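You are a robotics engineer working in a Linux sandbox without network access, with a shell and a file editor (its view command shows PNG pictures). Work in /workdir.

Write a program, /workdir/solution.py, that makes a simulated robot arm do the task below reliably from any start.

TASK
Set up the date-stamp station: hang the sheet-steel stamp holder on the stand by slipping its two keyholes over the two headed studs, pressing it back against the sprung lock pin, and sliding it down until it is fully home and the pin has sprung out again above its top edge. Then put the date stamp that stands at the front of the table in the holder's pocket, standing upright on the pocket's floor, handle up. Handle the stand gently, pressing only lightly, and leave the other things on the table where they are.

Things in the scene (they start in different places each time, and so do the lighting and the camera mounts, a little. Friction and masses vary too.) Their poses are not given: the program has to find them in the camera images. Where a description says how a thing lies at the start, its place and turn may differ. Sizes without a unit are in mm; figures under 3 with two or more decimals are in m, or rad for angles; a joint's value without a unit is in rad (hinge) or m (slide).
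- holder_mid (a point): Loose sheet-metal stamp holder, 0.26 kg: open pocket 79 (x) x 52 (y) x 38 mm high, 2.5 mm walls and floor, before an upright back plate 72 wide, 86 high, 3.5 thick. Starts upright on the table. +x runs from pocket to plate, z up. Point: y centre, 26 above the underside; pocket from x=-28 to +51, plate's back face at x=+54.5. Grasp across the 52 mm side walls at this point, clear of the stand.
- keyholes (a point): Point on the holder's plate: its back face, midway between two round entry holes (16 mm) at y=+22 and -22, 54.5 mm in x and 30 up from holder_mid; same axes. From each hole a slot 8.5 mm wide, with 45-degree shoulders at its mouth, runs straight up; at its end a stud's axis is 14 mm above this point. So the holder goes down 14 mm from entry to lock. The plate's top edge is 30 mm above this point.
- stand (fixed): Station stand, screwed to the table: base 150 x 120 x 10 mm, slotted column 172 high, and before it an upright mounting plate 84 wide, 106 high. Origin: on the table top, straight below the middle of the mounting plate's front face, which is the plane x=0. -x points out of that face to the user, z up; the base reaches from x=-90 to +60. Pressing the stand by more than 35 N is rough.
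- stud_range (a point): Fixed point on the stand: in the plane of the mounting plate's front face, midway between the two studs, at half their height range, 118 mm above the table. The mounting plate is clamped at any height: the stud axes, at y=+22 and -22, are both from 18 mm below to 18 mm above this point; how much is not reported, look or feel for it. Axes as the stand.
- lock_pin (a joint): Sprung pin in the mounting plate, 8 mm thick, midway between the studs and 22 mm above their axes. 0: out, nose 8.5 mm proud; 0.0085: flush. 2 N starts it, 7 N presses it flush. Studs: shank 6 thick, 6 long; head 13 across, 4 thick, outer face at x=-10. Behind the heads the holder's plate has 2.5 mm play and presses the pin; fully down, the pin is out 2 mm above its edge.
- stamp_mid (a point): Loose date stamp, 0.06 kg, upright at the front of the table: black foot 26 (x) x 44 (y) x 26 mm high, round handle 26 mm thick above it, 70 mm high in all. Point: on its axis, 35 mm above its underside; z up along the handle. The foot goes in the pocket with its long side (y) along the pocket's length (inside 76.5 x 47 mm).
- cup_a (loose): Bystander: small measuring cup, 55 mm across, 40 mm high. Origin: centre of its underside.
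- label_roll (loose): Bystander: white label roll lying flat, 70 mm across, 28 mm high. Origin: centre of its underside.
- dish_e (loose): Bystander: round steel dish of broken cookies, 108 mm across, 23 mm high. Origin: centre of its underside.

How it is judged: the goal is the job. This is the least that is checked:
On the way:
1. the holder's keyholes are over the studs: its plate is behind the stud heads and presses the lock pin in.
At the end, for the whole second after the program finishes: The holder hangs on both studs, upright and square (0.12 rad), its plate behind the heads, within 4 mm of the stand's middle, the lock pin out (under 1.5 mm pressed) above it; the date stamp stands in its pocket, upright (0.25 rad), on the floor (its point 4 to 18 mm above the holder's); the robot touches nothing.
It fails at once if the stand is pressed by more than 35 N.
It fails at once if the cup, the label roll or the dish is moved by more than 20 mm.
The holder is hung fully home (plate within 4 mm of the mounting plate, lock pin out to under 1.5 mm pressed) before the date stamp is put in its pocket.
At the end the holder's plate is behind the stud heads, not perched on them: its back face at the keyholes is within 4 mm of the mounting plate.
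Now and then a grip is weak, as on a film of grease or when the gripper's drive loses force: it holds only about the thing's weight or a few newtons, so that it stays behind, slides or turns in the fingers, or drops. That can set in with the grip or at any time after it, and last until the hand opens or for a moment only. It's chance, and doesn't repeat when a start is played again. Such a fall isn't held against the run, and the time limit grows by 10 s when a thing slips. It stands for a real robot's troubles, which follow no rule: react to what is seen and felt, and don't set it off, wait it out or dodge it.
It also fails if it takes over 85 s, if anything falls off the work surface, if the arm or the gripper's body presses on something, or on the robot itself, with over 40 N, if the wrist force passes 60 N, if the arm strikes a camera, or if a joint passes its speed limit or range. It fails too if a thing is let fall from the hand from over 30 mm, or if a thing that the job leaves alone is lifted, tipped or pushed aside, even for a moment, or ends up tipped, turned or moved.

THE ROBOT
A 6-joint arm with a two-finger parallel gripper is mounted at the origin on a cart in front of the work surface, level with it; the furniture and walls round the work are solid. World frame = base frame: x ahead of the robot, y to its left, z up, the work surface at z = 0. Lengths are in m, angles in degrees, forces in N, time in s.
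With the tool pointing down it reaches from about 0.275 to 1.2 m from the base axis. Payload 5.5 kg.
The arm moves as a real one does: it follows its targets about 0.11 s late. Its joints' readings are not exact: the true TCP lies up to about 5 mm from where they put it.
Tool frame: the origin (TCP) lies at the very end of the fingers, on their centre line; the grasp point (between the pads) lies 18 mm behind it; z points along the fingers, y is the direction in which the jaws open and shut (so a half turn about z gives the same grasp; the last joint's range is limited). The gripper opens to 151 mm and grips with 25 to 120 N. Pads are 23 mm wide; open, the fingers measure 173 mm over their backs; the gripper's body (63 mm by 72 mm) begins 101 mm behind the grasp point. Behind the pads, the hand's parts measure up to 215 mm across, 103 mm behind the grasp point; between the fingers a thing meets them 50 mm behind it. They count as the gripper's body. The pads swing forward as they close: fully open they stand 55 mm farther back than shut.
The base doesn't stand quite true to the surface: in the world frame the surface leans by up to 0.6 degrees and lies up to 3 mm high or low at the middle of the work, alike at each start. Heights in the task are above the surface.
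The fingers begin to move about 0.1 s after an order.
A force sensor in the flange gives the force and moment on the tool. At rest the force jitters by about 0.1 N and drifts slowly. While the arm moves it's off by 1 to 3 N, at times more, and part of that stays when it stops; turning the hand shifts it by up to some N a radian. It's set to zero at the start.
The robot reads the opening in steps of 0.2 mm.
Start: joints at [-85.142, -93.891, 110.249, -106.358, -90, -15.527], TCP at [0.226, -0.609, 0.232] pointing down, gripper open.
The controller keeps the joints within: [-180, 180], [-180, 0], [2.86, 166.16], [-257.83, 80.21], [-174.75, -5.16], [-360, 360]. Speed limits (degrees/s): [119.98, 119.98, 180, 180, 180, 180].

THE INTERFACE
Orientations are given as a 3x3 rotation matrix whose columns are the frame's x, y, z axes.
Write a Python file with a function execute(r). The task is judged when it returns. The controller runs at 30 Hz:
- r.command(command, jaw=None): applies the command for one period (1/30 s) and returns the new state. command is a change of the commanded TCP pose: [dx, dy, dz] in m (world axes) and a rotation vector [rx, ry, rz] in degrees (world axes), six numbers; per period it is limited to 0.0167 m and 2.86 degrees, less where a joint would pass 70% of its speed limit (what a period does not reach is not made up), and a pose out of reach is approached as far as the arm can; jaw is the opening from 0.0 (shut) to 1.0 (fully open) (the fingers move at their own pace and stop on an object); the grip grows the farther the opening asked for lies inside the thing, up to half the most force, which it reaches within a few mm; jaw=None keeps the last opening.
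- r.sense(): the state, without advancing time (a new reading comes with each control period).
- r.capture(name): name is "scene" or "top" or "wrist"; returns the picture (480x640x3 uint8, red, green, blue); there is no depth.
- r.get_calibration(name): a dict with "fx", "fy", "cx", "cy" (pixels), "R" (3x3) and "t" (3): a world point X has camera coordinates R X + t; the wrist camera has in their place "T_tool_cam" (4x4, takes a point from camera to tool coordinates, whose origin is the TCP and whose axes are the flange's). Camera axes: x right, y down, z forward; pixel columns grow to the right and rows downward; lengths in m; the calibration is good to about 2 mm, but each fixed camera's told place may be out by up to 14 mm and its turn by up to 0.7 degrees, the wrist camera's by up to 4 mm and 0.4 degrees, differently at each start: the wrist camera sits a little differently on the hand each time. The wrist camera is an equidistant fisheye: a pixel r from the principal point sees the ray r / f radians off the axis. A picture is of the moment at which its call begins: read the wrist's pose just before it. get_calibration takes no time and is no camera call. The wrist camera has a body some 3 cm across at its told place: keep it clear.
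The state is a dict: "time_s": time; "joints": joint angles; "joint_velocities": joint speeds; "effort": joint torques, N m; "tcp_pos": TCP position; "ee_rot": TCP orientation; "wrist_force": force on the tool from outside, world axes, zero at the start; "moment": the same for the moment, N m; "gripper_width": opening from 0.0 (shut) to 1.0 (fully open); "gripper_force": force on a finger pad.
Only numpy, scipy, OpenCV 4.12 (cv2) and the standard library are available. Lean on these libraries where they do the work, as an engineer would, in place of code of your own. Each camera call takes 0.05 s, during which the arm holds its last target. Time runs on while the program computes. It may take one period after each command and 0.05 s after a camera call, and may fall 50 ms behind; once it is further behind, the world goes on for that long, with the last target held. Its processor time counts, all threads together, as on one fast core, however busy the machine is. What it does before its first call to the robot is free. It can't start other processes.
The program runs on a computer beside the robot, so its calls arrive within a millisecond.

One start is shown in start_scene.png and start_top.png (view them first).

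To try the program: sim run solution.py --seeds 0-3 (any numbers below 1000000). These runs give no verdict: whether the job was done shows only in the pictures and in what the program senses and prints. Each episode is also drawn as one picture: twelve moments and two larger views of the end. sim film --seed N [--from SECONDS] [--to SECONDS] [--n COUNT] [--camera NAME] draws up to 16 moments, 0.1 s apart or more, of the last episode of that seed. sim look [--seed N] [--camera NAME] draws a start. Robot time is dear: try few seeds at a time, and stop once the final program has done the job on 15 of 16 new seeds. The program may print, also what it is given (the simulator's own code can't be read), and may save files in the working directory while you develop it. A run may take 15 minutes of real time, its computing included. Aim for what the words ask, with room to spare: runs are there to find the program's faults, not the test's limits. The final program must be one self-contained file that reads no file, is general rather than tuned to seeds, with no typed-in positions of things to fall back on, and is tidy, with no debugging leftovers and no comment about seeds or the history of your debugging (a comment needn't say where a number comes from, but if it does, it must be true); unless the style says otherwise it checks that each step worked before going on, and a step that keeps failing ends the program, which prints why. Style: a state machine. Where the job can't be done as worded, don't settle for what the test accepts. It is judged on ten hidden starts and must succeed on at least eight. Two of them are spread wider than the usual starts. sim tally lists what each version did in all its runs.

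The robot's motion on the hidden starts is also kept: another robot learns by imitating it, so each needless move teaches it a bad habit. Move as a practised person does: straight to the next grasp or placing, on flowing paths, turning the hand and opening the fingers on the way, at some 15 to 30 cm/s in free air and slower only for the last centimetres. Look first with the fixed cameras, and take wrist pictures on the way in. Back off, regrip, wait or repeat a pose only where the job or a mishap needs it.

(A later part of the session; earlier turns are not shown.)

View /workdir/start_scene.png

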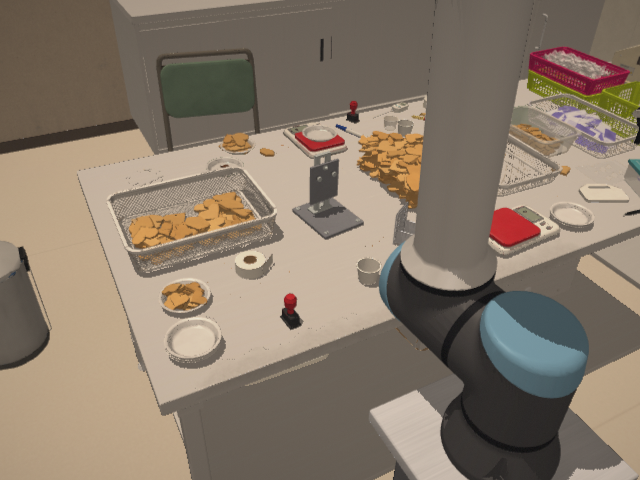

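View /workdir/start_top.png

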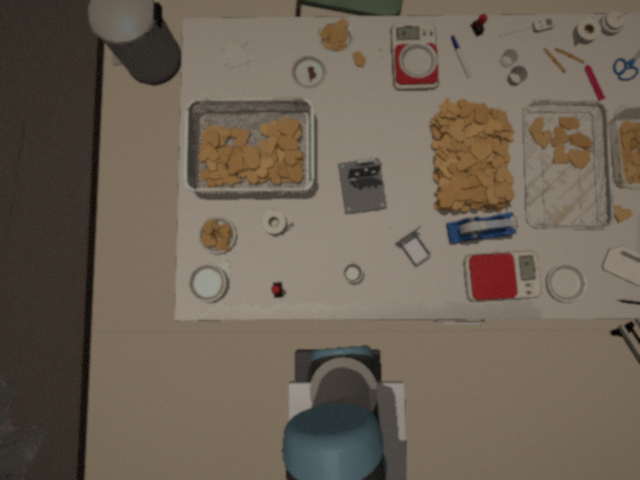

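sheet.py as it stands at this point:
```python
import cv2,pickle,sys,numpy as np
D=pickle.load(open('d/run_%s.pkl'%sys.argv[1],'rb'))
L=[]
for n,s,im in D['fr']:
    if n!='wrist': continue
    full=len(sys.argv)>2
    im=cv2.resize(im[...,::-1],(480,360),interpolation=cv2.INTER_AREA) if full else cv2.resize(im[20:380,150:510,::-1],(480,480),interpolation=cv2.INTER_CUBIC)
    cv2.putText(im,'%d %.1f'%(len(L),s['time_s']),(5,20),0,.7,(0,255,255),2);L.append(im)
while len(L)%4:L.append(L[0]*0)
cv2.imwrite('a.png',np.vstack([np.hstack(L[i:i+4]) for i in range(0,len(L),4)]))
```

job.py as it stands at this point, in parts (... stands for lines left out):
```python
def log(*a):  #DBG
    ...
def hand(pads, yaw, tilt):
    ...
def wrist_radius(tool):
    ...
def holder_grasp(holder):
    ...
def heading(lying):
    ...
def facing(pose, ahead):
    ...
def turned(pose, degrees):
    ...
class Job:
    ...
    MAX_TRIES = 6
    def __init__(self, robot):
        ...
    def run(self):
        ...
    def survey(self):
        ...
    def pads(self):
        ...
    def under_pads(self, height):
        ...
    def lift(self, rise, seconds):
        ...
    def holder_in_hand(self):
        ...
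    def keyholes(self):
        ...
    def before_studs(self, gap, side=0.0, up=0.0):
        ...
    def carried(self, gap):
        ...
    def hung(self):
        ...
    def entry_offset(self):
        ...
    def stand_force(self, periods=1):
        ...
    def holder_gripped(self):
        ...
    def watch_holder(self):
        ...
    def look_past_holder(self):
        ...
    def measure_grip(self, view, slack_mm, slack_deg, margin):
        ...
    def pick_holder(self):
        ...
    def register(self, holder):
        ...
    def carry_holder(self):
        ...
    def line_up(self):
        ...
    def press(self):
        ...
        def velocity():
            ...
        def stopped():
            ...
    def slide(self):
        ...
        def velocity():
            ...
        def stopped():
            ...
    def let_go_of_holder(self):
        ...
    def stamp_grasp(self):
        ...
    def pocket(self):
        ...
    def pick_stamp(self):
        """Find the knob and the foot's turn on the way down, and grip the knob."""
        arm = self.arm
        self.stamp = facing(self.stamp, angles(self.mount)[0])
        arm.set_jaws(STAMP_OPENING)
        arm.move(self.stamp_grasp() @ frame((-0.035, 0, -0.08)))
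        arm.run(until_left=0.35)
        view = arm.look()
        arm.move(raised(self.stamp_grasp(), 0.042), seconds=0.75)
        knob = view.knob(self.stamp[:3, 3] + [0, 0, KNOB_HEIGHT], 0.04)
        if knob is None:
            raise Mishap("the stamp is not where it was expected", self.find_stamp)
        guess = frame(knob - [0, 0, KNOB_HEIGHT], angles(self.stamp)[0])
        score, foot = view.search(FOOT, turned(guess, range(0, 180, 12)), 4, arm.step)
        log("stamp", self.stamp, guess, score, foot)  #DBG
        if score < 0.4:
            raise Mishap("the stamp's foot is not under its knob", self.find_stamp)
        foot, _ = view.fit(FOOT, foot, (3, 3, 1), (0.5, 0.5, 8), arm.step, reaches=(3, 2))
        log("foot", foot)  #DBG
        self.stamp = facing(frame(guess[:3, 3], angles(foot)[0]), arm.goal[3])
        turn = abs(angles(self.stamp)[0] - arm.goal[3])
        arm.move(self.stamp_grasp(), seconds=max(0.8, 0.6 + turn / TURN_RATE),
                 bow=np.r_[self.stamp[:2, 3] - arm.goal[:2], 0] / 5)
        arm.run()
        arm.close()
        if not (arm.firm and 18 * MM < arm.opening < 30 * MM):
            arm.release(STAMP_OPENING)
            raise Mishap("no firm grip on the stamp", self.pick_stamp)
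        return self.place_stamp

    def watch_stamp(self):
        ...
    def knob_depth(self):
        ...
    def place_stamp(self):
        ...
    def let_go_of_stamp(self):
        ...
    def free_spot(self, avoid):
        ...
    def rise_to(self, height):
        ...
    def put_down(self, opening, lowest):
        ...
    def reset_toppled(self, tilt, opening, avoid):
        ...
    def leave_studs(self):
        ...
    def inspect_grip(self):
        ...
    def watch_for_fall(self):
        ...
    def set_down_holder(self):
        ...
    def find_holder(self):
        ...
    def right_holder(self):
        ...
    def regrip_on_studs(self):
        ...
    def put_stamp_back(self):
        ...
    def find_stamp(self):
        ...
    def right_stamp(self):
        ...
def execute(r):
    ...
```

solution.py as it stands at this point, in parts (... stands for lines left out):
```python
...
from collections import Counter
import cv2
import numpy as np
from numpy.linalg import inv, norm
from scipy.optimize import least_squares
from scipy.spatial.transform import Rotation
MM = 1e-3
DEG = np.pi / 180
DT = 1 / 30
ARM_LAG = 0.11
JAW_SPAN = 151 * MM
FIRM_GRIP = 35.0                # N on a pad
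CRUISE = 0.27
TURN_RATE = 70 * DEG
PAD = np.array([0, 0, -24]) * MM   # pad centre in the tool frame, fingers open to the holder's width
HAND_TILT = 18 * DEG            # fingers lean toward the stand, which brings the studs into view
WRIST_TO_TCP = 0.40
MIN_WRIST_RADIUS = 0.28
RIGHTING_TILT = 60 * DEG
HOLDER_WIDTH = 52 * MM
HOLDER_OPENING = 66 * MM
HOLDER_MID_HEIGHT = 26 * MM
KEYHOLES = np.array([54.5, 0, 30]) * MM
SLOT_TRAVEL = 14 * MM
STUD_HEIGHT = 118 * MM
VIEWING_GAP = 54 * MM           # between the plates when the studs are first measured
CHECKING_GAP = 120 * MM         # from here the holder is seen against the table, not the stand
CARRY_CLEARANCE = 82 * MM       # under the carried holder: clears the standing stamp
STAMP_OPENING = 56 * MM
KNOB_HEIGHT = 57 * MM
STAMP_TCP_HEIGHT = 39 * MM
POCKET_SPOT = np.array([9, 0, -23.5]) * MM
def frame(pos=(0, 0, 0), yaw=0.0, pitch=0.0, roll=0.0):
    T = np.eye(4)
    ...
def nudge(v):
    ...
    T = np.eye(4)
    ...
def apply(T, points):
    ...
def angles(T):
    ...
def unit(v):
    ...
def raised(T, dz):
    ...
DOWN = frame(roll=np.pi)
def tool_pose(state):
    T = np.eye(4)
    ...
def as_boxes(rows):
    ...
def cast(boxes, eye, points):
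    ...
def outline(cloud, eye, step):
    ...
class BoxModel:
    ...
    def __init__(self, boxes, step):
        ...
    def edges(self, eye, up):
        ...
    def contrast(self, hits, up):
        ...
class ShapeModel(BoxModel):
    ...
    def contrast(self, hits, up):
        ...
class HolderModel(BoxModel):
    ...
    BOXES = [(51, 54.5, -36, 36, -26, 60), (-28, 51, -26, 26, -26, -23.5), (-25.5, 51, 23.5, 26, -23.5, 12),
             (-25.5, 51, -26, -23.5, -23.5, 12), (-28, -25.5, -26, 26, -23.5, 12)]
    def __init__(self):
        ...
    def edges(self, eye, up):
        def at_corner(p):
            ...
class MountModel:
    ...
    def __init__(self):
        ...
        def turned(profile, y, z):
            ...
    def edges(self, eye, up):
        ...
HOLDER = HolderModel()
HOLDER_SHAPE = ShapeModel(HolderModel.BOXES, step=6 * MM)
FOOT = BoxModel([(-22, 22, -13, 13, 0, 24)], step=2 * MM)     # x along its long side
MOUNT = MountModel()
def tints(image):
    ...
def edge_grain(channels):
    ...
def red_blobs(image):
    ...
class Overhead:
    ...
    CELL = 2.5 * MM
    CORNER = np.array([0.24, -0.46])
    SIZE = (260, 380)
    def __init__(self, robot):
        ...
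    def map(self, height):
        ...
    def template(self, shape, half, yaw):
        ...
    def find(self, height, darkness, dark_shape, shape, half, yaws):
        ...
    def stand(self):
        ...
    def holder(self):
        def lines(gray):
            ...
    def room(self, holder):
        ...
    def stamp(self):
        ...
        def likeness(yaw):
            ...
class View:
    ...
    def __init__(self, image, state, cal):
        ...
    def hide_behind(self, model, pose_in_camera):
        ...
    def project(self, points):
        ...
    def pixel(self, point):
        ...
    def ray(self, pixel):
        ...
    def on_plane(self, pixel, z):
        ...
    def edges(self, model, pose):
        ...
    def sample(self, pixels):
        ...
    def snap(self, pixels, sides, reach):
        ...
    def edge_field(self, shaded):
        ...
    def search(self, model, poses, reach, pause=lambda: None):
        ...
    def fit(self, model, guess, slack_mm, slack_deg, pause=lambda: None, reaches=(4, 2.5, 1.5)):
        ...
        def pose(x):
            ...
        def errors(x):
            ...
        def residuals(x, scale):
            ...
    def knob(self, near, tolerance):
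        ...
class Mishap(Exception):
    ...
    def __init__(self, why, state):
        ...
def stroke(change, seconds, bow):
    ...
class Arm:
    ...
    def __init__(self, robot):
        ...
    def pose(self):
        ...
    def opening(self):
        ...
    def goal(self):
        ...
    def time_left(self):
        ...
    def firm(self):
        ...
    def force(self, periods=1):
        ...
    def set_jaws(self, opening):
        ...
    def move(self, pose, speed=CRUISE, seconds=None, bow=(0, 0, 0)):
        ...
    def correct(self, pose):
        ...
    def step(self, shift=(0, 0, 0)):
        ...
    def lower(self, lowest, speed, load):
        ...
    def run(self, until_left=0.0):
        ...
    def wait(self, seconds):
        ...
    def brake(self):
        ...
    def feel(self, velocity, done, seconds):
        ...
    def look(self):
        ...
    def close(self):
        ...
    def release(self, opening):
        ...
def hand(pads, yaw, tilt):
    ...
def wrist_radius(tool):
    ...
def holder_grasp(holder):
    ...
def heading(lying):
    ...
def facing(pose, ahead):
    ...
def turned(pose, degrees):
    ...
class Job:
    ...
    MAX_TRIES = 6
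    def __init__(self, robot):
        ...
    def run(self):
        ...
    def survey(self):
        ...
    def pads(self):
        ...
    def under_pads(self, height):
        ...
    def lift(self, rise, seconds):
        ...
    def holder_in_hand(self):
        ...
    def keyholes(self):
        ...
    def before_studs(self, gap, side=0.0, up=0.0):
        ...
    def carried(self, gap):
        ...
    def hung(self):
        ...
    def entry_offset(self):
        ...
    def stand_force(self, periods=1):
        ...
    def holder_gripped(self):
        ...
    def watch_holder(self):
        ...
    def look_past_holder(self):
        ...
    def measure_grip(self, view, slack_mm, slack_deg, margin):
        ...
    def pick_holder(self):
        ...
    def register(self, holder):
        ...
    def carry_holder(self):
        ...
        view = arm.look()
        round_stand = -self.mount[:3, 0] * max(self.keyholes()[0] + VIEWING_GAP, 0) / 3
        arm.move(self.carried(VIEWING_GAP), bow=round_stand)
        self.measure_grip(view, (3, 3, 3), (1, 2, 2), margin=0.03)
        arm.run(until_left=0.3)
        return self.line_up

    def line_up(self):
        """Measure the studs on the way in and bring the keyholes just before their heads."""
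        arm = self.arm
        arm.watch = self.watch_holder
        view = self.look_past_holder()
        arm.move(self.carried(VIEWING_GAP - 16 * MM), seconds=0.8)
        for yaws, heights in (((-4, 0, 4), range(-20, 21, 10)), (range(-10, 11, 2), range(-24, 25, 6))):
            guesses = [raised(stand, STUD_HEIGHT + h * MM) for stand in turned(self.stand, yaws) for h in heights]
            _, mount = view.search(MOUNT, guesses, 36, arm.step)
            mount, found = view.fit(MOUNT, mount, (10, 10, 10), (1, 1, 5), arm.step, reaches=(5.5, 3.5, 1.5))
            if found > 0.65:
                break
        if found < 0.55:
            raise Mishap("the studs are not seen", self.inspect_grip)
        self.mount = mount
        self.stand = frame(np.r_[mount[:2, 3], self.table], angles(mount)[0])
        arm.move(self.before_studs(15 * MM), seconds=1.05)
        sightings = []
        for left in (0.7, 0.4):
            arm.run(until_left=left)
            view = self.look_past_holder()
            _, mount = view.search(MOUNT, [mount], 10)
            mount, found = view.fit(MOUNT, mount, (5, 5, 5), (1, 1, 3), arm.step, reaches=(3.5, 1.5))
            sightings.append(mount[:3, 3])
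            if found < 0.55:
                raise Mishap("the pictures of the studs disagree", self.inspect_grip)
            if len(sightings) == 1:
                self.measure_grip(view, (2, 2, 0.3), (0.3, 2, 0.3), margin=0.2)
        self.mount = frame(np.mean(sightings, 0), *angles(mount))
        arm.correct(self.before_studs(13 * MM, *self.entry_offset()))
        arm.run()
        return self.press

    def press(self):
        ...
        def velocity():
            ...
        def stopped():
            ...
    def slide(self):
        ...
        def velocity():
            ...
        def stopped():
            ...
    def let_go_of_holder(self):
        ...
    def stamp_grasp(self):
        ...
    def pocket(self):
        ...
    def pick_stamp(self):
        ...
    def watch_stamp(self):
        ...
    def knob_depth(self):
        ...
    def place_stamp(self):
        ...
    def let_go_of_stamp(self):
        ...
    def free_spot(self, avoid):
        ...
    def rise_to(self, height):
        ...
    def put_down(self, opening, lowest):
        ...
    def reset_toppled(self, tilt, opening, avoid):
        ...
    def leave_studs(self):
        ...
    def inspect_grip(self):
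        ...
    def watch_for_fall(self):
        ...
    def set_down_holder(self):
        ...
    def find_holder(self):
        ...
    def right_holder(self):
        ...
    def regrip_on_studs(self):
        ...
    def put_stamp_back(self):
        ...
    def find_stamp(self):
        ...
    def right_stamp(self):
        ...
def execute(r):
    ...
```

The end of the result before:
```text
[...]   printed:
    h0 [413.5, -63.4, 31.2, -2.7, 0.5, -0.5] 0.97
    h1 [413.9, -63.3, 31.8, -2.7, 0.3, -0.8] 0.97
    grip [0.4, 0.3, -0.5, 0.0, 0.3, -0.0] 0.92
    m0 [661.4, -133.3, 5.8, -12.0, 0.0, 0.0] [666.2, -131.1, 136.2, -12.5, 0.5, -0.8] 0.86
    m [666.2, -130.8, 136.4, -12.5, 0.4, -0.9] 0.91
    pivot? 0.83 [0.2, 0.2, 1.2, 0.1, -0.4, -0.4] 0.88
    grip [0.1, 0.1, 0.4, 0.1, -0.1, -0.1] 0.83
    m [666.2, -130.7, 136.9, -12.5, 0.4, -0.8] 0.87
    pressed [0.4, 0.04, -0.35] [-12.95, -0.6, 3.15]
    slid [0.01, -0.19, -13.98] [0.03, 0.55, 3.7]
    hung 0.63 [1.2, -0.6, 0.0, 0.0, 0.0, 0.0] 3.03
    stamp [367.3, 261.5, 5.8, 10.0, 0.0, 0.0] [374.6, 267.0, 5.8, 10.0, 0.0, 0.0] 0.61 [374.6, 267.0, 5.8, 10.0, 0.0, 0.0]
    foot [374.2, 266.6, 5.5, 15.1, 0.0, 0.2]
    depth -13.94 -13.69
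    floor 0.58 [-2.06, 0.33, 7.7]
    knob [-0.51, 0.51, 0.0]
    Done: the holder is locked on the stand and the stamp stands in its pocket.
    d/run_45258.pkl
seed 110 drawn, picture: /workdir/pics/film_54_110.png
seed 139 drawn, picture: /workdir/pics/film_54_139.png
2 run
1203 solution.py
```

```bash
cd /workdir && python - <<'E'
j=open('job.py').read()
a="self.stamp = facing(self.stamp, angles(self.mount)[0])"
assert a in j
j=j.replace(a,"self.stamp = facing(self.stamp, (angles(self.mount)[0] + arm.goal[3]) / 2)")
open('job.py','w').write(j)
E
(cat lib.py job.py wrap.py; echo "MIN_WRIST_RADIUS=0.6") > dev.py; sim run dev.py --seeds 3,139 | grep -v -E '^    (==|\[)'; python sheet.py 45258
```

View /workdir/a.png

```text
seed 3: ran (21.72 s, 0.61 s of it while the program computed)
  peaks (forces smoothed over 0.04 s; joint_speed as a share of its limit): {'wrist_N': 11.39, 'joint_speed': 0.31}
  printed:
    h0 [400.8, -172.9, 31.4, -6.2, 0.3, -0.5] 0.87
    h1 [400.9, -173.1, 32.9, -6.3, 0.5, -0.3] 0.99
    grip [0.7, -0.4, -0.4, 0.1, 0.1, -0.1] 0.95
    m0 [678.4, -15.6, 6.9, 0.0, 0.0, 0.0] [680.4, -17.4, 125.1, 2.2, 0.6, -0.2] 0.94
    m [680.9, -17.4, 127.0, 2.2, 0.5, -0.0] 0.54
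    line_up: the pictures of the studs disagree; going on with inspect_grip.
    grip [-0.0, -0.0, -0.1, -0.0, -0.0, -0.0] 0.95
    m0 [680.4, -17.4, 6.9, 2.2, 0.0, 0.0] [680.5, -17.5, 124.9, 2.1, 0.6, -0.2] 0.88
    m [681.5, -17.6, 122.0, 2.1, 1.1, 0.1] 0.6
    grip [-0.0, -0.0, -0.0, 0.0, -0.0, -0.0] 0.89
    m [681.2, -17.6, 124.7, 2.2, 0.9, -0.5] 0.61
    pressed [-0.27, 0.06, -0.42] [-11.6, -0.35, 0.65]
    slid [-0.47, -0.05, -12.58] [-5.5, 1.21, 10.04]
    hung 0.47 [-1.8, 0.6, -0.0, 0.0, 0.0, 0.0] 2.43
    stamp [370.4, 264.5, 6.9, -10.0, 0.0, 0.0] [377.5, 265.6, 6.9, -10.0, 0.0, 0.0] 0.67 [375.7, 265.9, 6.9, -10.0, 0.0, 0.0]
    foot [376.2, 266.0, 6.8, -2.6, -0.1, 0.9]
    depth -14.87 -14.71
    floor 3.12 [-1.21, -0.0, 6.18]
    knob [-2.2, 0.25, 0.0]
    Done: the holder is locked on the stand and the stamp stands in its pocket.
    d/run_69819.pkl
seed 139: ran (23.26 s, 0.81 s of it while the program computed)
  peaks (forces smoothed over 0.04 s; joint_speed as a share of its limit): {'wrist_N': 11.36, 'joint_speed': 0.29}
  printed:
    h0 [414.6, -63.6, 30.8, -2.6, 0.2, -0.5] 0.96
    h1 [414.7, -63.4, 31.7, -2.8, 0.4, -0.9] 0.98
    grip [0.5, 0.4, 0.1, 0.1, -0.1, 0.0] 0.97
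    m0 [662.2, -133.4, 5.7, -12.0, 0.0, 0.0] [666.7, -131.0, 136.8, -12.4, 0.4, -0.8] 0.91
    m [667.5, -131.0, 135.7, -12.5, 0.5, -1.1] 0.52
    line_up: the pictures of the studs disagree; going on with inspect_grip.
    grip [0.0, -0.0, -0.0, 0.0, -0.0, 0.0] 0.99
    m0 [666.7, -131.0, 5.7, -12.4, 0.0, 0.0] [666.9, -130.8, 136.9, -12.5, 0.4, -0.8] 0.94
    m [667.2, -130.9, 137.5, -12.3, 0.5, -0.8] 0.66
    grip [-0.0, -0.0, -0.0, 0.0, -0.0, 0.0] 0.88
    m [667.4, -130.6, 135.8, -12.6, 0.5, -1.1] 0.56
    pressed [-0.08, 0.04, -0.4] [-11.05, -1.18, -0.08]
    slid [-0.48, -0.27, -13.79] [-1.69, 0.17, 3.74]
    hung 0.56 [1.2, 0.0, 0.0, -0.0, 0.0, -0.0] 1.26
    stamp [368.1, 261.4, 5.7, 10.0, 0.0, 0.0] [374.7, 267.1, 5.7, 10.0, 0.0, 0.0] 0.63 [374.7, 267.1, 5.7, 10.0, 0.0, 0.0]
    foot [374.1, 266.7, 5.7, 15.5, -0.1, 0.1]
    depth -14.34 -14.0
    floor 0.58 [-1.12, 0.14, 5.44]
    knob [-0.73, 0.38, -0.0]
    Done: the holder is locked on the stand and the stamp stands in its pocket.
    d/run_45258.pkl
seed 3 drawn, picture: /workdir/pics/film_56_3.png
seed 139 drawn, picture: /workdir/pics/film_56_139.png
2 run
```

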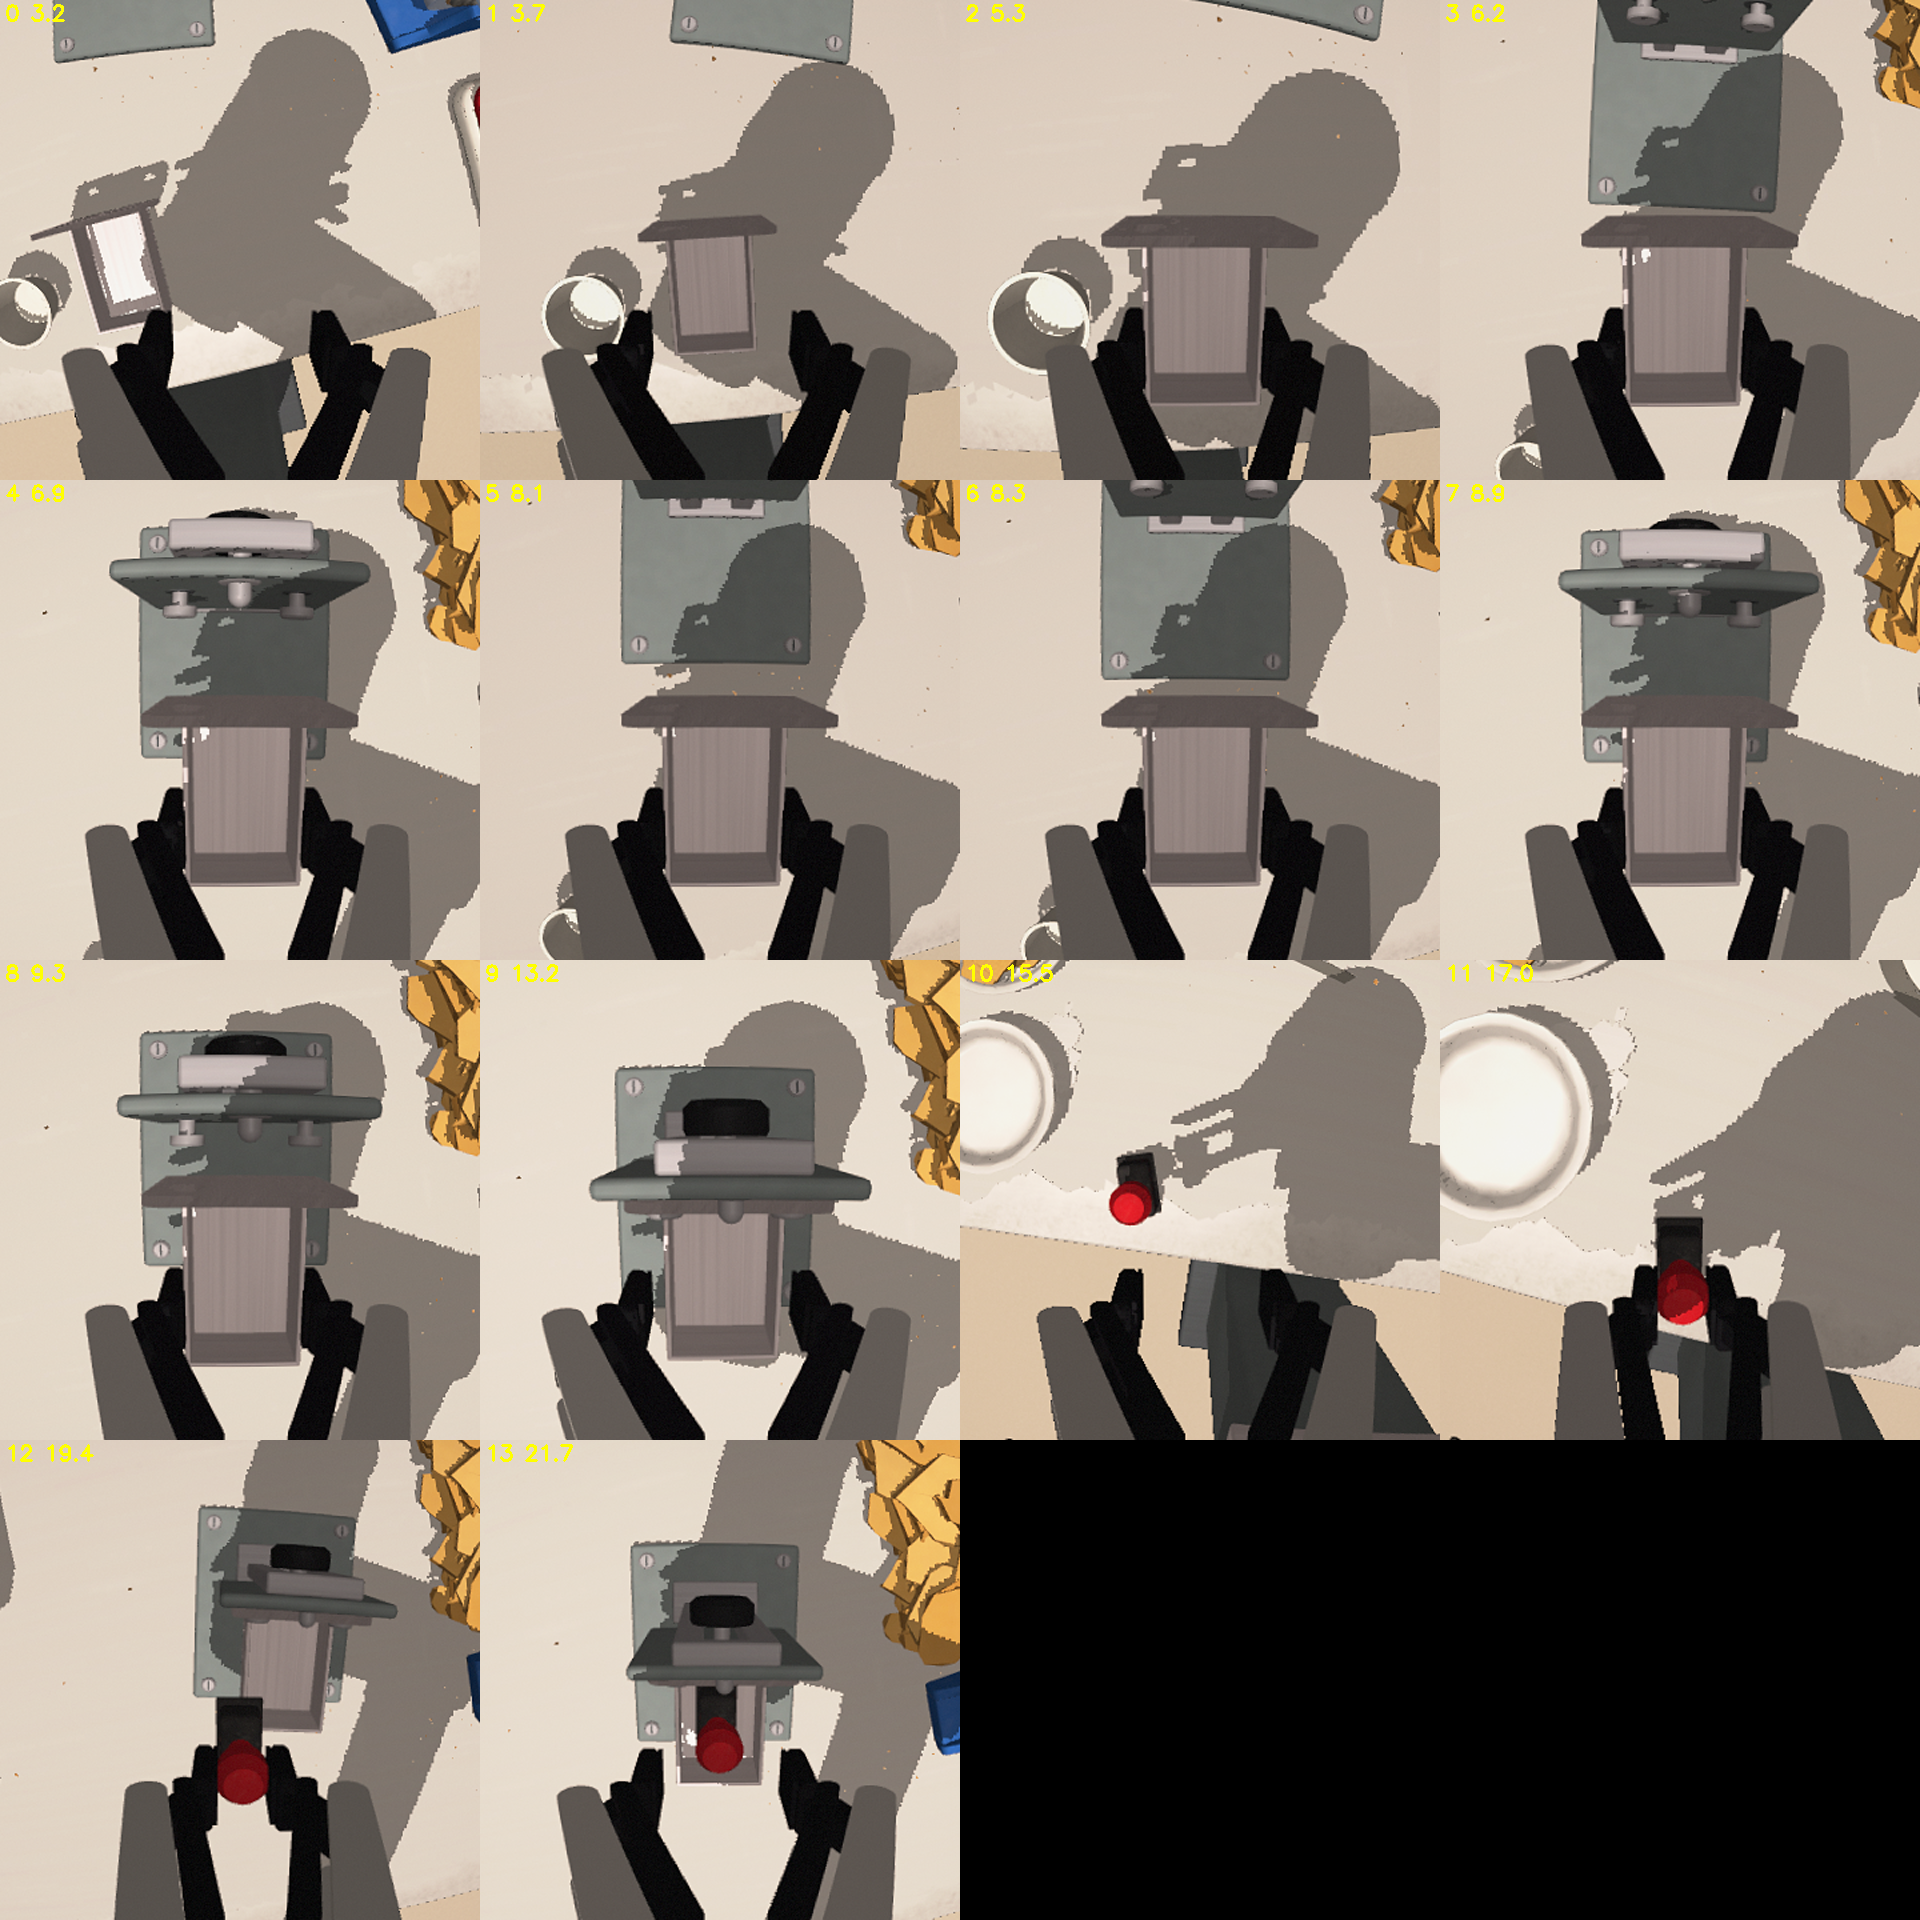

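```bash
cd /workdir && python - <<'E'
j=open('job.py').read()
a=j.index("    def line_up"); b=j.index("    def press")
j=j[:a]+'''    def find_studs(self, view):
        """Search round the stand's rough place, more widely if need be; returns the edges' share and the pose."""
        for yaws, heights in (((-4, 0, 4), range(-20, 21, 10)), (range(-10, 11, 2), range(-24, 25, 6))):
            guesses = [raised(stand, STUD_HEIGHT + h * MM) for stand in turned(self.stand, yaws) for h in heights]
            _, mount = view.search(MOUNT, guesses, 36, self.arm.step)
            mount, found = view.fit(MOUNT, mount, (10, 10, 10), (1, 1, 5), self.arm.step, reaches=(5.5, 3.5, 1.5))
            log("m0", self.stand, mount, found)  #DBG
            if found > 0.65:
                break
        if found < 0.55:
            raise Mishap("the studs are not seen", self.inspect_grip)
        return found, mount

    def line_up(self):
        """Measure the studs three times on the way in and bring the keyholes just before their heads."""
        arm = self.arm
        arm.watch = self.watch_holder
        view = self.look_past_holder()
        arm.move(self.carried(VIEWING_GAP - 16 * MM), seconds=0.8)
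        found, self.mount = self.find_studs(view)
        self.stand = frame(np.r_[self.mount[:2, 3], self.table], angles(self.mount)[0])
        arm.move(self.before_studs(15 * MM), seconds=1.05)
        shares, mounts = [found - 0.15], [self.mount]       # this one counts less: taken from afar and at speed
        for left in (0.7, 0.4):
            arm.run(until_left=left)
            view = self.look_past_holder()
            _, mount = view.search(MOUNT, [mounts[np.argmax(shares)]], 10)
            mount, found = view.fit(MOUNT, mount, (5, 5, 5), (1, 1, 3), arm.step, reaches=(3.5, 1.5))
            log("m", mount, found)  #DBG
            shares.append(found)
            mounts.append(mount)
            if len(mounts) == 2:
                self.measure_grip(view, (2, 2, 0.3), (0.3, 2, 0.3), margin=0.2)
        if max(shares) < 0.55:
            raise Mishap("the pictures of the studs disagree", self.inspect_grip)
        place = np.average(mounts, axis=0, weights=np.exp(np.array(shares) / 0.08))[:3, 3]
        self.mount = frame(place, *angles(mounts[np.argmax(shares)]))
        arm.correct(self.before_studs(13 * MM, *self.entry_offset()))
        arm.run()
        return self.press

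'''+j[b:]
open('job.py','w').write(j)
E
cat lib.py job.py | grep -v '#DBG' > solution.py; python -m pyflakes solution.py;awk 'length>120{print FILENAME":"NR": "length}' solution.py; sed -n 1,48p solution.py; grep -n -B4 -A3 'def hand' solution.py; for w in $(grep -oE '^[A-Z_]+ =' solution.py | tr -d ' =') $(grep -oE 'def [a-z_]+' solution.py | cut -c5-); do c=$(grep -c "\b$w\b" solution.py); [ $c -lt 2 ] && echo unused $w; done; grep -n -i -E 'seed|debug|log\(' solution.py
```

```text
"""Hang the stamp holder on its stand, then put the date stamp in its pocket.

The overhead camera finds the three things roughly. On each approach the wrist camera fits edge
models of them, so that holder and studs are measured by the same camera and its mounting error
cancels. The last millimetres are done by feel. The job is a state machine (class Job).
"""
from collections import Counter

import cv2
import numpy as np
from numpy.linalg import inv, norm
from scipy.optimize import least_squares
from scipy.spatial.transform import Rotation

MM = 1e-3
DEG = np.pi / 180
DT = 1 / 30
ARM_LAG = 0.11

JAW_SPAN = 151 * MM
FIRM_GRIP = 35.0                # N on a pad
CRUISE = 0.27
TURN_RATE = 70 * DEG
PAD = np.array([0, 0, -24]) * MM   # pad centre in the tool frame, fingers open to the holder's width
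HAND_TILT = 18 * DEG            # fingers lean toward the stand, which brings the studs into view
WRIST_TO_TCP = 0.40
MIN_WRIST_RADIUS = 0.28
RIGHTING_TILT = 60 * DEG

HOLDER_WIDTH = 52 * MM
HOLDER_OPENING = 66 * MM
HOLDER_MID_HEIGHT = 26 * MM
KEYHOLES = np.array([54.5, 0, 30]) * MM
SLOT_TRAVEL = 14 * MM
STUD_HEIGHT = 118 * MM
VIEWING_GAP = 54 * MM           # between the plates when the studs are first measured
CHECKING_GAP = 120 * MM         # from here the holder is seen against the table, not the stand
CARRY_CLEARANCE = 82 * MM       # under the carried holder: clears the standing stamp

STAMP_OPENING = 56 * MM
KNOB_HEIGHT = 57 * MM
STAMP_TCP_HEIGHT = 39 * MM
POCKET_SPOT = np.array([9, 0, -23.5]) * MM


# ---------------------------------------------------------------- geometry

def frame(pos=(0, 0, 0), yaw=0.0, pitch=0.0, roll=0.0):
610-
611-
612-# ---------------------------------------------------------------- the job
613-
614:def hand(pads, yaw, tilt):
615-    """Tool pose with the pads' centre at a point and the fingers leaning forward by tilt."""
616-    return frame(pads, yaw, -tilt) @ DOWN @ frame(-PAD)
617-
unused execute
234:    return cv2.transform(cv2.log(image.astype(np.float32) + 4), to_tints)
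284:        grain, energy = edge_grain(cv2.GaussianBlur(np.dstack([np.log(gray + 5), 3 * tint]), (0, 0), 0.7))
309:            return cv2.morphologyEx(np.log(gray + 5), cv2.MORPH_BLACKHAT, np.ones((9, 9)))
318:        log = np.log(cv2.GaussianBlur(self.map(10 * MM).mean(2), (0, 0), 1.0) + 5)
335:            return cv2.matchTemplate(-np.log(patch + 5), foot, cv2.TM_CCOEFF_NORMED).max()
409:        log = np.log(cv2.GaussianBlur(self.gray, (0, 0), 0.9) + 10)
```

```bash
cd /workdir && python - <<'E'
l=open('lib.py').read()
a=l.index('JAW_SPAN = 151'); b=l.index("# ---------------------------------------------------------------- geometry")
l=l[:a]+'''JAW_SPAN = 151 * MM
FIRM_GRIP = 35.0                    # N on a pad
CRUISE = 0.27
TURN_RATE = 70 * DEG
PAD = np.array([0, 0, -24]) * MM    # pad centre in the tool frame, fingers open to the holder's width
HAND_TILT = 18 * DEG                # fingers lean toward the stand, which brings the studs into view
WRIST_TO_TCP = 0.40
MIN_WRIST_RADIUS = 0.28             # from the base axis
RIGHTING_TILT = 60 * DEG

HOLDER_WIDTH = 52 * MM
HOLDER_OPENING = 66 * MM
HOLDER_MID_HEIGHT = 26 * MM
KEYHOLES = np.array([54.5, 0, 30]) * MM
SLOT_TRAVEL = 14 * MM
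STUD_HEIGHT = 118 * MM              # middle of the studs' range
VIEWING_GAP = 54 * MM               # between the plates when the studs are first measured
CHECKING_GAP = 120 * MM             # from here the holder is seen against the table, not the stand
CARRY_CLEARANCE = 82 * MM           # under the carried holder: clears the standing stamp

STAMP_OPENING = 56 * MM
KNOB_HEIGHT = 57 * MM
STAMP_TCP_HEIGHT = 39 * MM          # of the fingertips above the gripped stamp's underside
POCKET_SPOT = np.array([9, 0, -23.5]) * MM      # where the stamp goes, in the holder's frame


'''+l[b:]
l=l.replace('''(class Job).
"""''','''(class Job).
Poses are 4x4 transforms; units are m, rad, s and N unless a name or a factor says otherwise.
"""''')
open('lib.py','w').write(l)
E
cat lib.py job.py | grep -v '#DBG' > solution.py; python -m pyflakes solution.py; sim run solution.py --seeds 1000-1007
```

```text
seed 1000: ran (20.02 s, 0.72 s of it while the program computed)
  peaks (forces smoothed over 0.04 s; joint_speed as a share of its limit): {'wrist_N': 11.98, 'joint_speed': 0.61}
  printed:
    Done: the holder is locked on the stand and the stamp stands in its pocket.
seed 1001: ran (20.12 s, 1.02 s of it while the program computed)
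  peaks (forces smoothed over 0.04 s; joint_speed as a share of its limit): {'wrist_N': 13.64, 'joint_speed': 0.38}
  printed:
    Done: the holder is locked on the stand and the stamp stands in its pocket.
seed 1002: ran (21.17 s, 0.67 s of it while the program computed)
  peaks (forces smoothed over 0.04 s; joint_speed as a share of its limit): {'wrist_N': 11.02, 'joint_speed': 0.42}
  printed:
    Done: the holder is locked on the stand and the stamp stands in its pocket.
seed 1003: ran (20.48 s, 0.68 s of it while the program computed)
  peaks (forces smoothed over 0.04 s; joint_speed as a share of its limit): {'wrist_N': 11.41, 'joint_speed': 0.35}
  printed:
    Done: the holder is locked on the stand and the stamp stands in its pocket.
seed 1004: ran (19.68 s, 0.68 s of it while the program computed)
  peaks (forces smoothed over 0.04 s; joint_speed as a share of its limit): {'wrist_N': 10.25, 'joint_speed': 0.32}
  printed:
    Done: the holder is locked on the stand and the stamp stands in its pocket.
seed 1005: ran (20.99 s, 0.66 s of it while the program computed)
  peaks (forces smoothed over 0.04 s; joint_speed as a share of its limit): {'wrist_N': 10.7, 'joint_speed': 0.35}
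  printed:
    Done: the holder is locked on the stand and the stamp stands in its pocket.
seed 1006: ran (19.31 s, 0.68 s of it while the program computed)
  peaks (forces smoothed over 0.04 s; joint_speed as a share of its limit): {'wrist_N': 10.67, 'joint_speed': 0.59}
  printed:
    Done: the holder is locked on the stand and the stamp stands in its pocket.
seed 1007: ran (22.69 s, 0.69 s of it while the program computed)
  peaks (forces smoothed over 0.04 s; joint_speed as a share of its limit): {'wrist_N': 11.44, 'joint_speed': 0.39}
  printed:
    Done: the holder is locked on the stand and the stamp stands in its pocket.
seed 1000 drawn, picture: /workdir/pics/film_64_1000.png
seed 1001 drawn, picture: /workdir/pics/film_64_1001.png
seed 1002 drawn, picture: /workdir/pics/film_64_1002.png
seed 1003 drawn, picture: /workdir/pics/film_64_1003.png
seed 1004 drawn, picture: /workdir/pics/film_64_1004.png
seed 1005 drawn, picture: /workdir/pics/film_64_1005.png
seed 1006 drawn, picture: /workdir/pics/film_64_1006.png
seed 1007 drawn, picture: /workdir/pics/film_64_1007.png
8 run
```

```bash
cd /workdir && sim run solution.py --seeds 1008-1015 | grep -v drawn; cat > ends.py <<'E'
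import cv2,glob,numpy as np
L=[]
for s in range(1000,1016):
    im=cv2.imread(sorted(glob.glob('pics/film_*_%d.png'%s))[-1])
    c=cv2.resize(im[675+130:675+260,245:375],(440,440),interpolation=cv2.INTER_CUBIC)
    cv2.putText(c,str(s),(5,22),0,.8,(0,0,255),2); L.append(c)
cv2.imwrite('a.png',np.vstack([np.hstack(L[i:i+4]) for i in range(0,16,4)]))
E
python ends.py; sim tally
```

View /workdir/a.png

```text
seed 1008: ran (24.39 s, 2.16 s of it while the program computed)
  peaks (forces smoothed over 0.04 s; joint_speed as a share of its limit): {'wrist_N': 12.08, 'joint_speed': 0.53}
  printed:
    pick_holder: the holder is not where it was expected; going on with find_holder.
    Done: the holder is locked on the stand and the stamp stands in its pocket.
seed 1009: ran (20.39 s, 0.86 s of it while the program computed)
  peaks (forces smoothed over 0.04 s; joint_speed as a share of its limit): {'wrist_N': 10.62, 'joint_speed': 0.3}
  printed:
    Done: the holder is locked on the stand and the stamp stands in its pocket.
seed 1010: ran (23.71 s, 0.97 s of it while the program computed)
  peaks (forces smoothed over 0.04 s; joint_speed as a share of its limit): {'wrist_N': 10.62, 'joint_speed': 0.36}
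  printed:
    Done: the holder is locked on the stand and the stamp stands in its pocket.
seed 1011: ran (21.41 s, 0.88 s of it while the program computed)
  peaks (forces smoothed over 0.04 s; joint_speed as a share of its limit): {'wrist_N': 11.95, 'joint_speed': 0.49}
  printed:
    Done: the holder is locked on the stand and the stamp stands in its pocket.
seed 1012: ran (20.92 s, 0.62 s of it while the program computed)
  peaks (forces smoothed over 0.04 s; joint_speed as a share of its limit): {'wrist_N': 11.94, 'joint_speed': 0.41}
  printed:
    Done: the holder is locked on the stand and the stamp stands in its pocket.
seed 1013: ran (20.61 s, 0.97 s of it while the program computed)
  peaks (forces smoothed over 0.04 s; joint_speed as a share of its limit): {'wrist_N': 13.0, 'joint_speed': 0.34}
  printed:
    Done: the holder is locked on the stand and the stamp stands in its pocket.
seed 1014: ran (20.9 s, 0.67 s of it while the program computed)
  peaks (forces smoothed over 0.04 s; joint_speed as a share of its limit): {'wrist_N': 11.85, 'joint_speed': 0.25}
  printed:
    Done: the holder is locked on the stand and the stamp stands in its pocket.
seed 1015: ran (20.01 s, 1.11 s of it while the program computed)
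  peaks (forces smoothed over 0.04 s; joint_speed as a share of its limit): {'wrist_N': 11.46, 'joint_speed': 0.51}
  printed:
    Done: the holder is locked on the stand and the stamp stands in its pocket.
8 run
versions 1-7: 24 runs
version 8, dev.py: 4 runs, on seeds 0-2,123; peak wrist force 47 N, highest fall 68 mm, largest shift of a thing to be left alone 0 mm
version 9, dev.py: 4 runs, on seeds 0-1,3,123; peak wrist force 62 N, highest fall 50 mm, largest shift of a thing to be left alone 0 mm
version 10, dev.py: 4 runs, on seeds 0-1,3,123; peak wrist force 63 N, highest fall 43 mm, largest shift of a thing to be left alone 0 mm
version 11, dev.py: 4 runs, on seeds 0-3; peak wrist force 13 N, highest fall 20 mm, largest shift of a thing to be left alone 0 mm
version 12, dev.py: 4 runs, on seeds 182,200-202; peak wrist force 13 N, highest fall 0 mm, largest shift of a thing to be left alone 0 mm
version 13, dev.py: 4 runs, on seeds 200-201,203-204; peak wrist force 13 N, highest fall 0 mm, largest shift of a thing to be left alone 0 mm
version 14, dev.py: 2 runs, on seeds 2,203; peak wrist force 12 N, highest fall 4 mm, largest shift of a thing to be left alone 0 mm
version 15, dev.py: 1 runs, on seeds 141; peak wrist force 12 N, highest fall 0 mm, largest shift of a thing to be left alone 0 mm
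version 16, dev.py: 1 runs, on seeds 141; peak wrist force 29 N, highest fall 0 mm, largest shift of a thing to be left alone 0 mm
version 17, dev.py: 2 runs, on seeds 110,139; peak wrist force 12 N, highest fall 0 mm, largest shift of a thing to be left alone 0 mm
version 18, dev.py: 2 runs, on seeds 3,139; peak wrist force 11 N, highest fall 0 mm, largest shift of a thing to be left alone 0 mm
version 19, solution.py as it stands: 16 runs, on seeds 1000-1015; peak wrist force 14 N, highest fall 0 mm, largest shift of a thing to be left alone 0 mm
```

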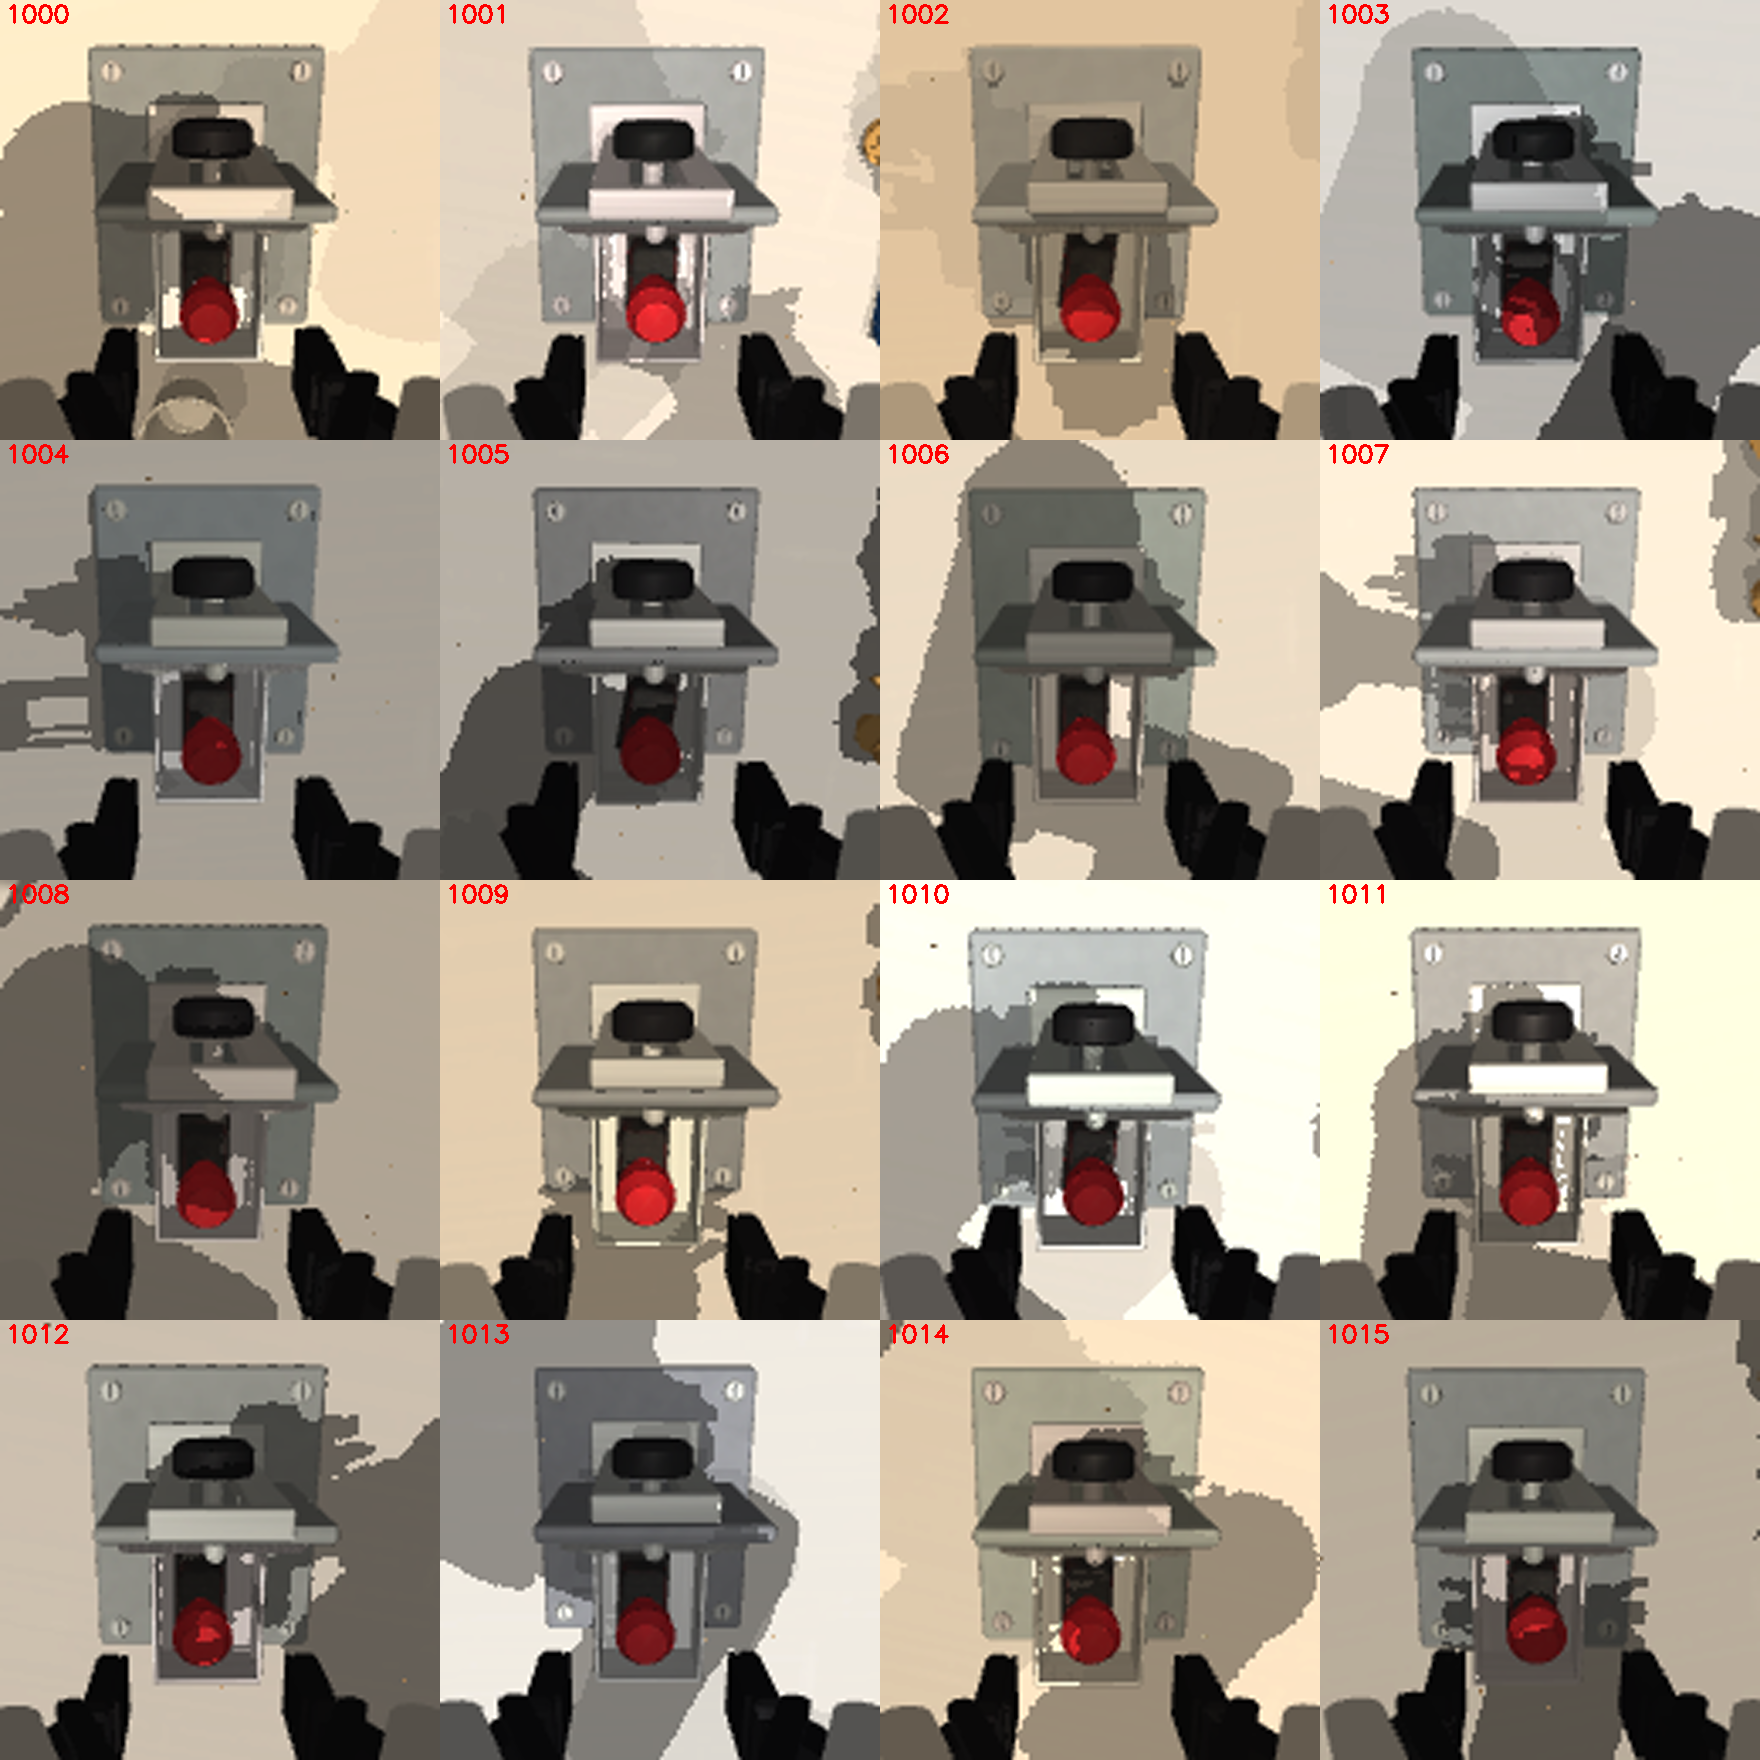

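```bash
cd /workdir && sim film --seed 1008 --from 1.6 --to 8.5 --n 12 --camera wrist | tee o.txt; cp $(grep -o '/workdir/pics/.*png' o.txt) b.png
```

View /workdir/b.png

```text
picture: /workdir/pics/part_5_1008.png
```

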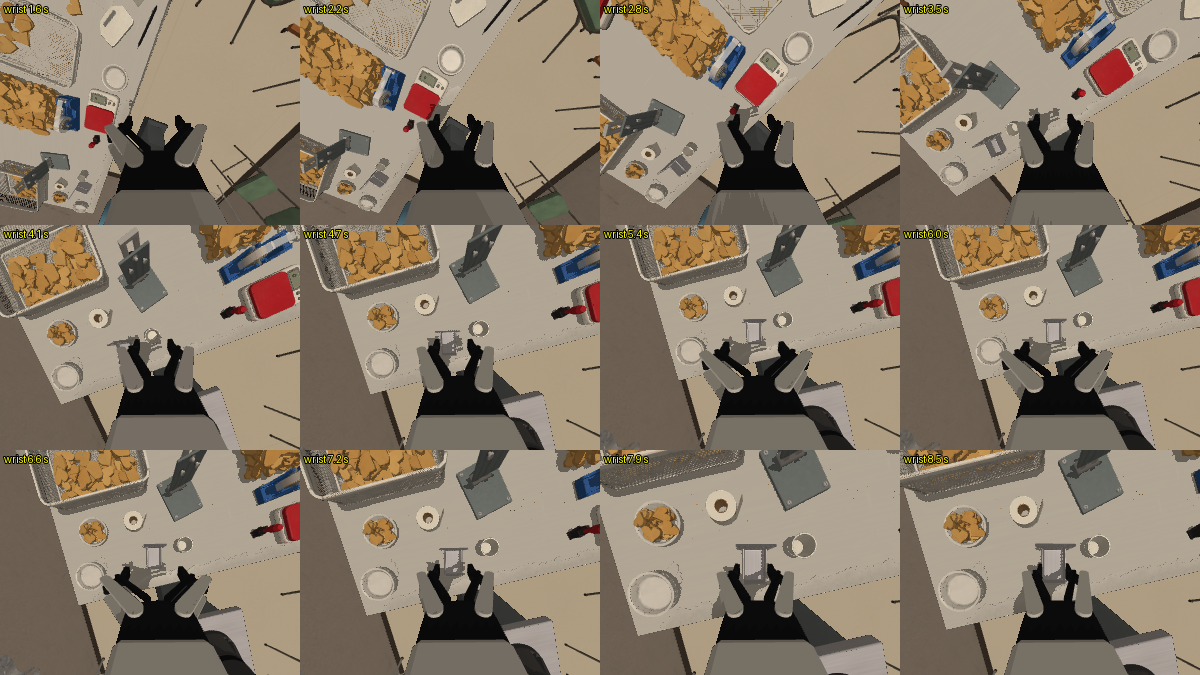

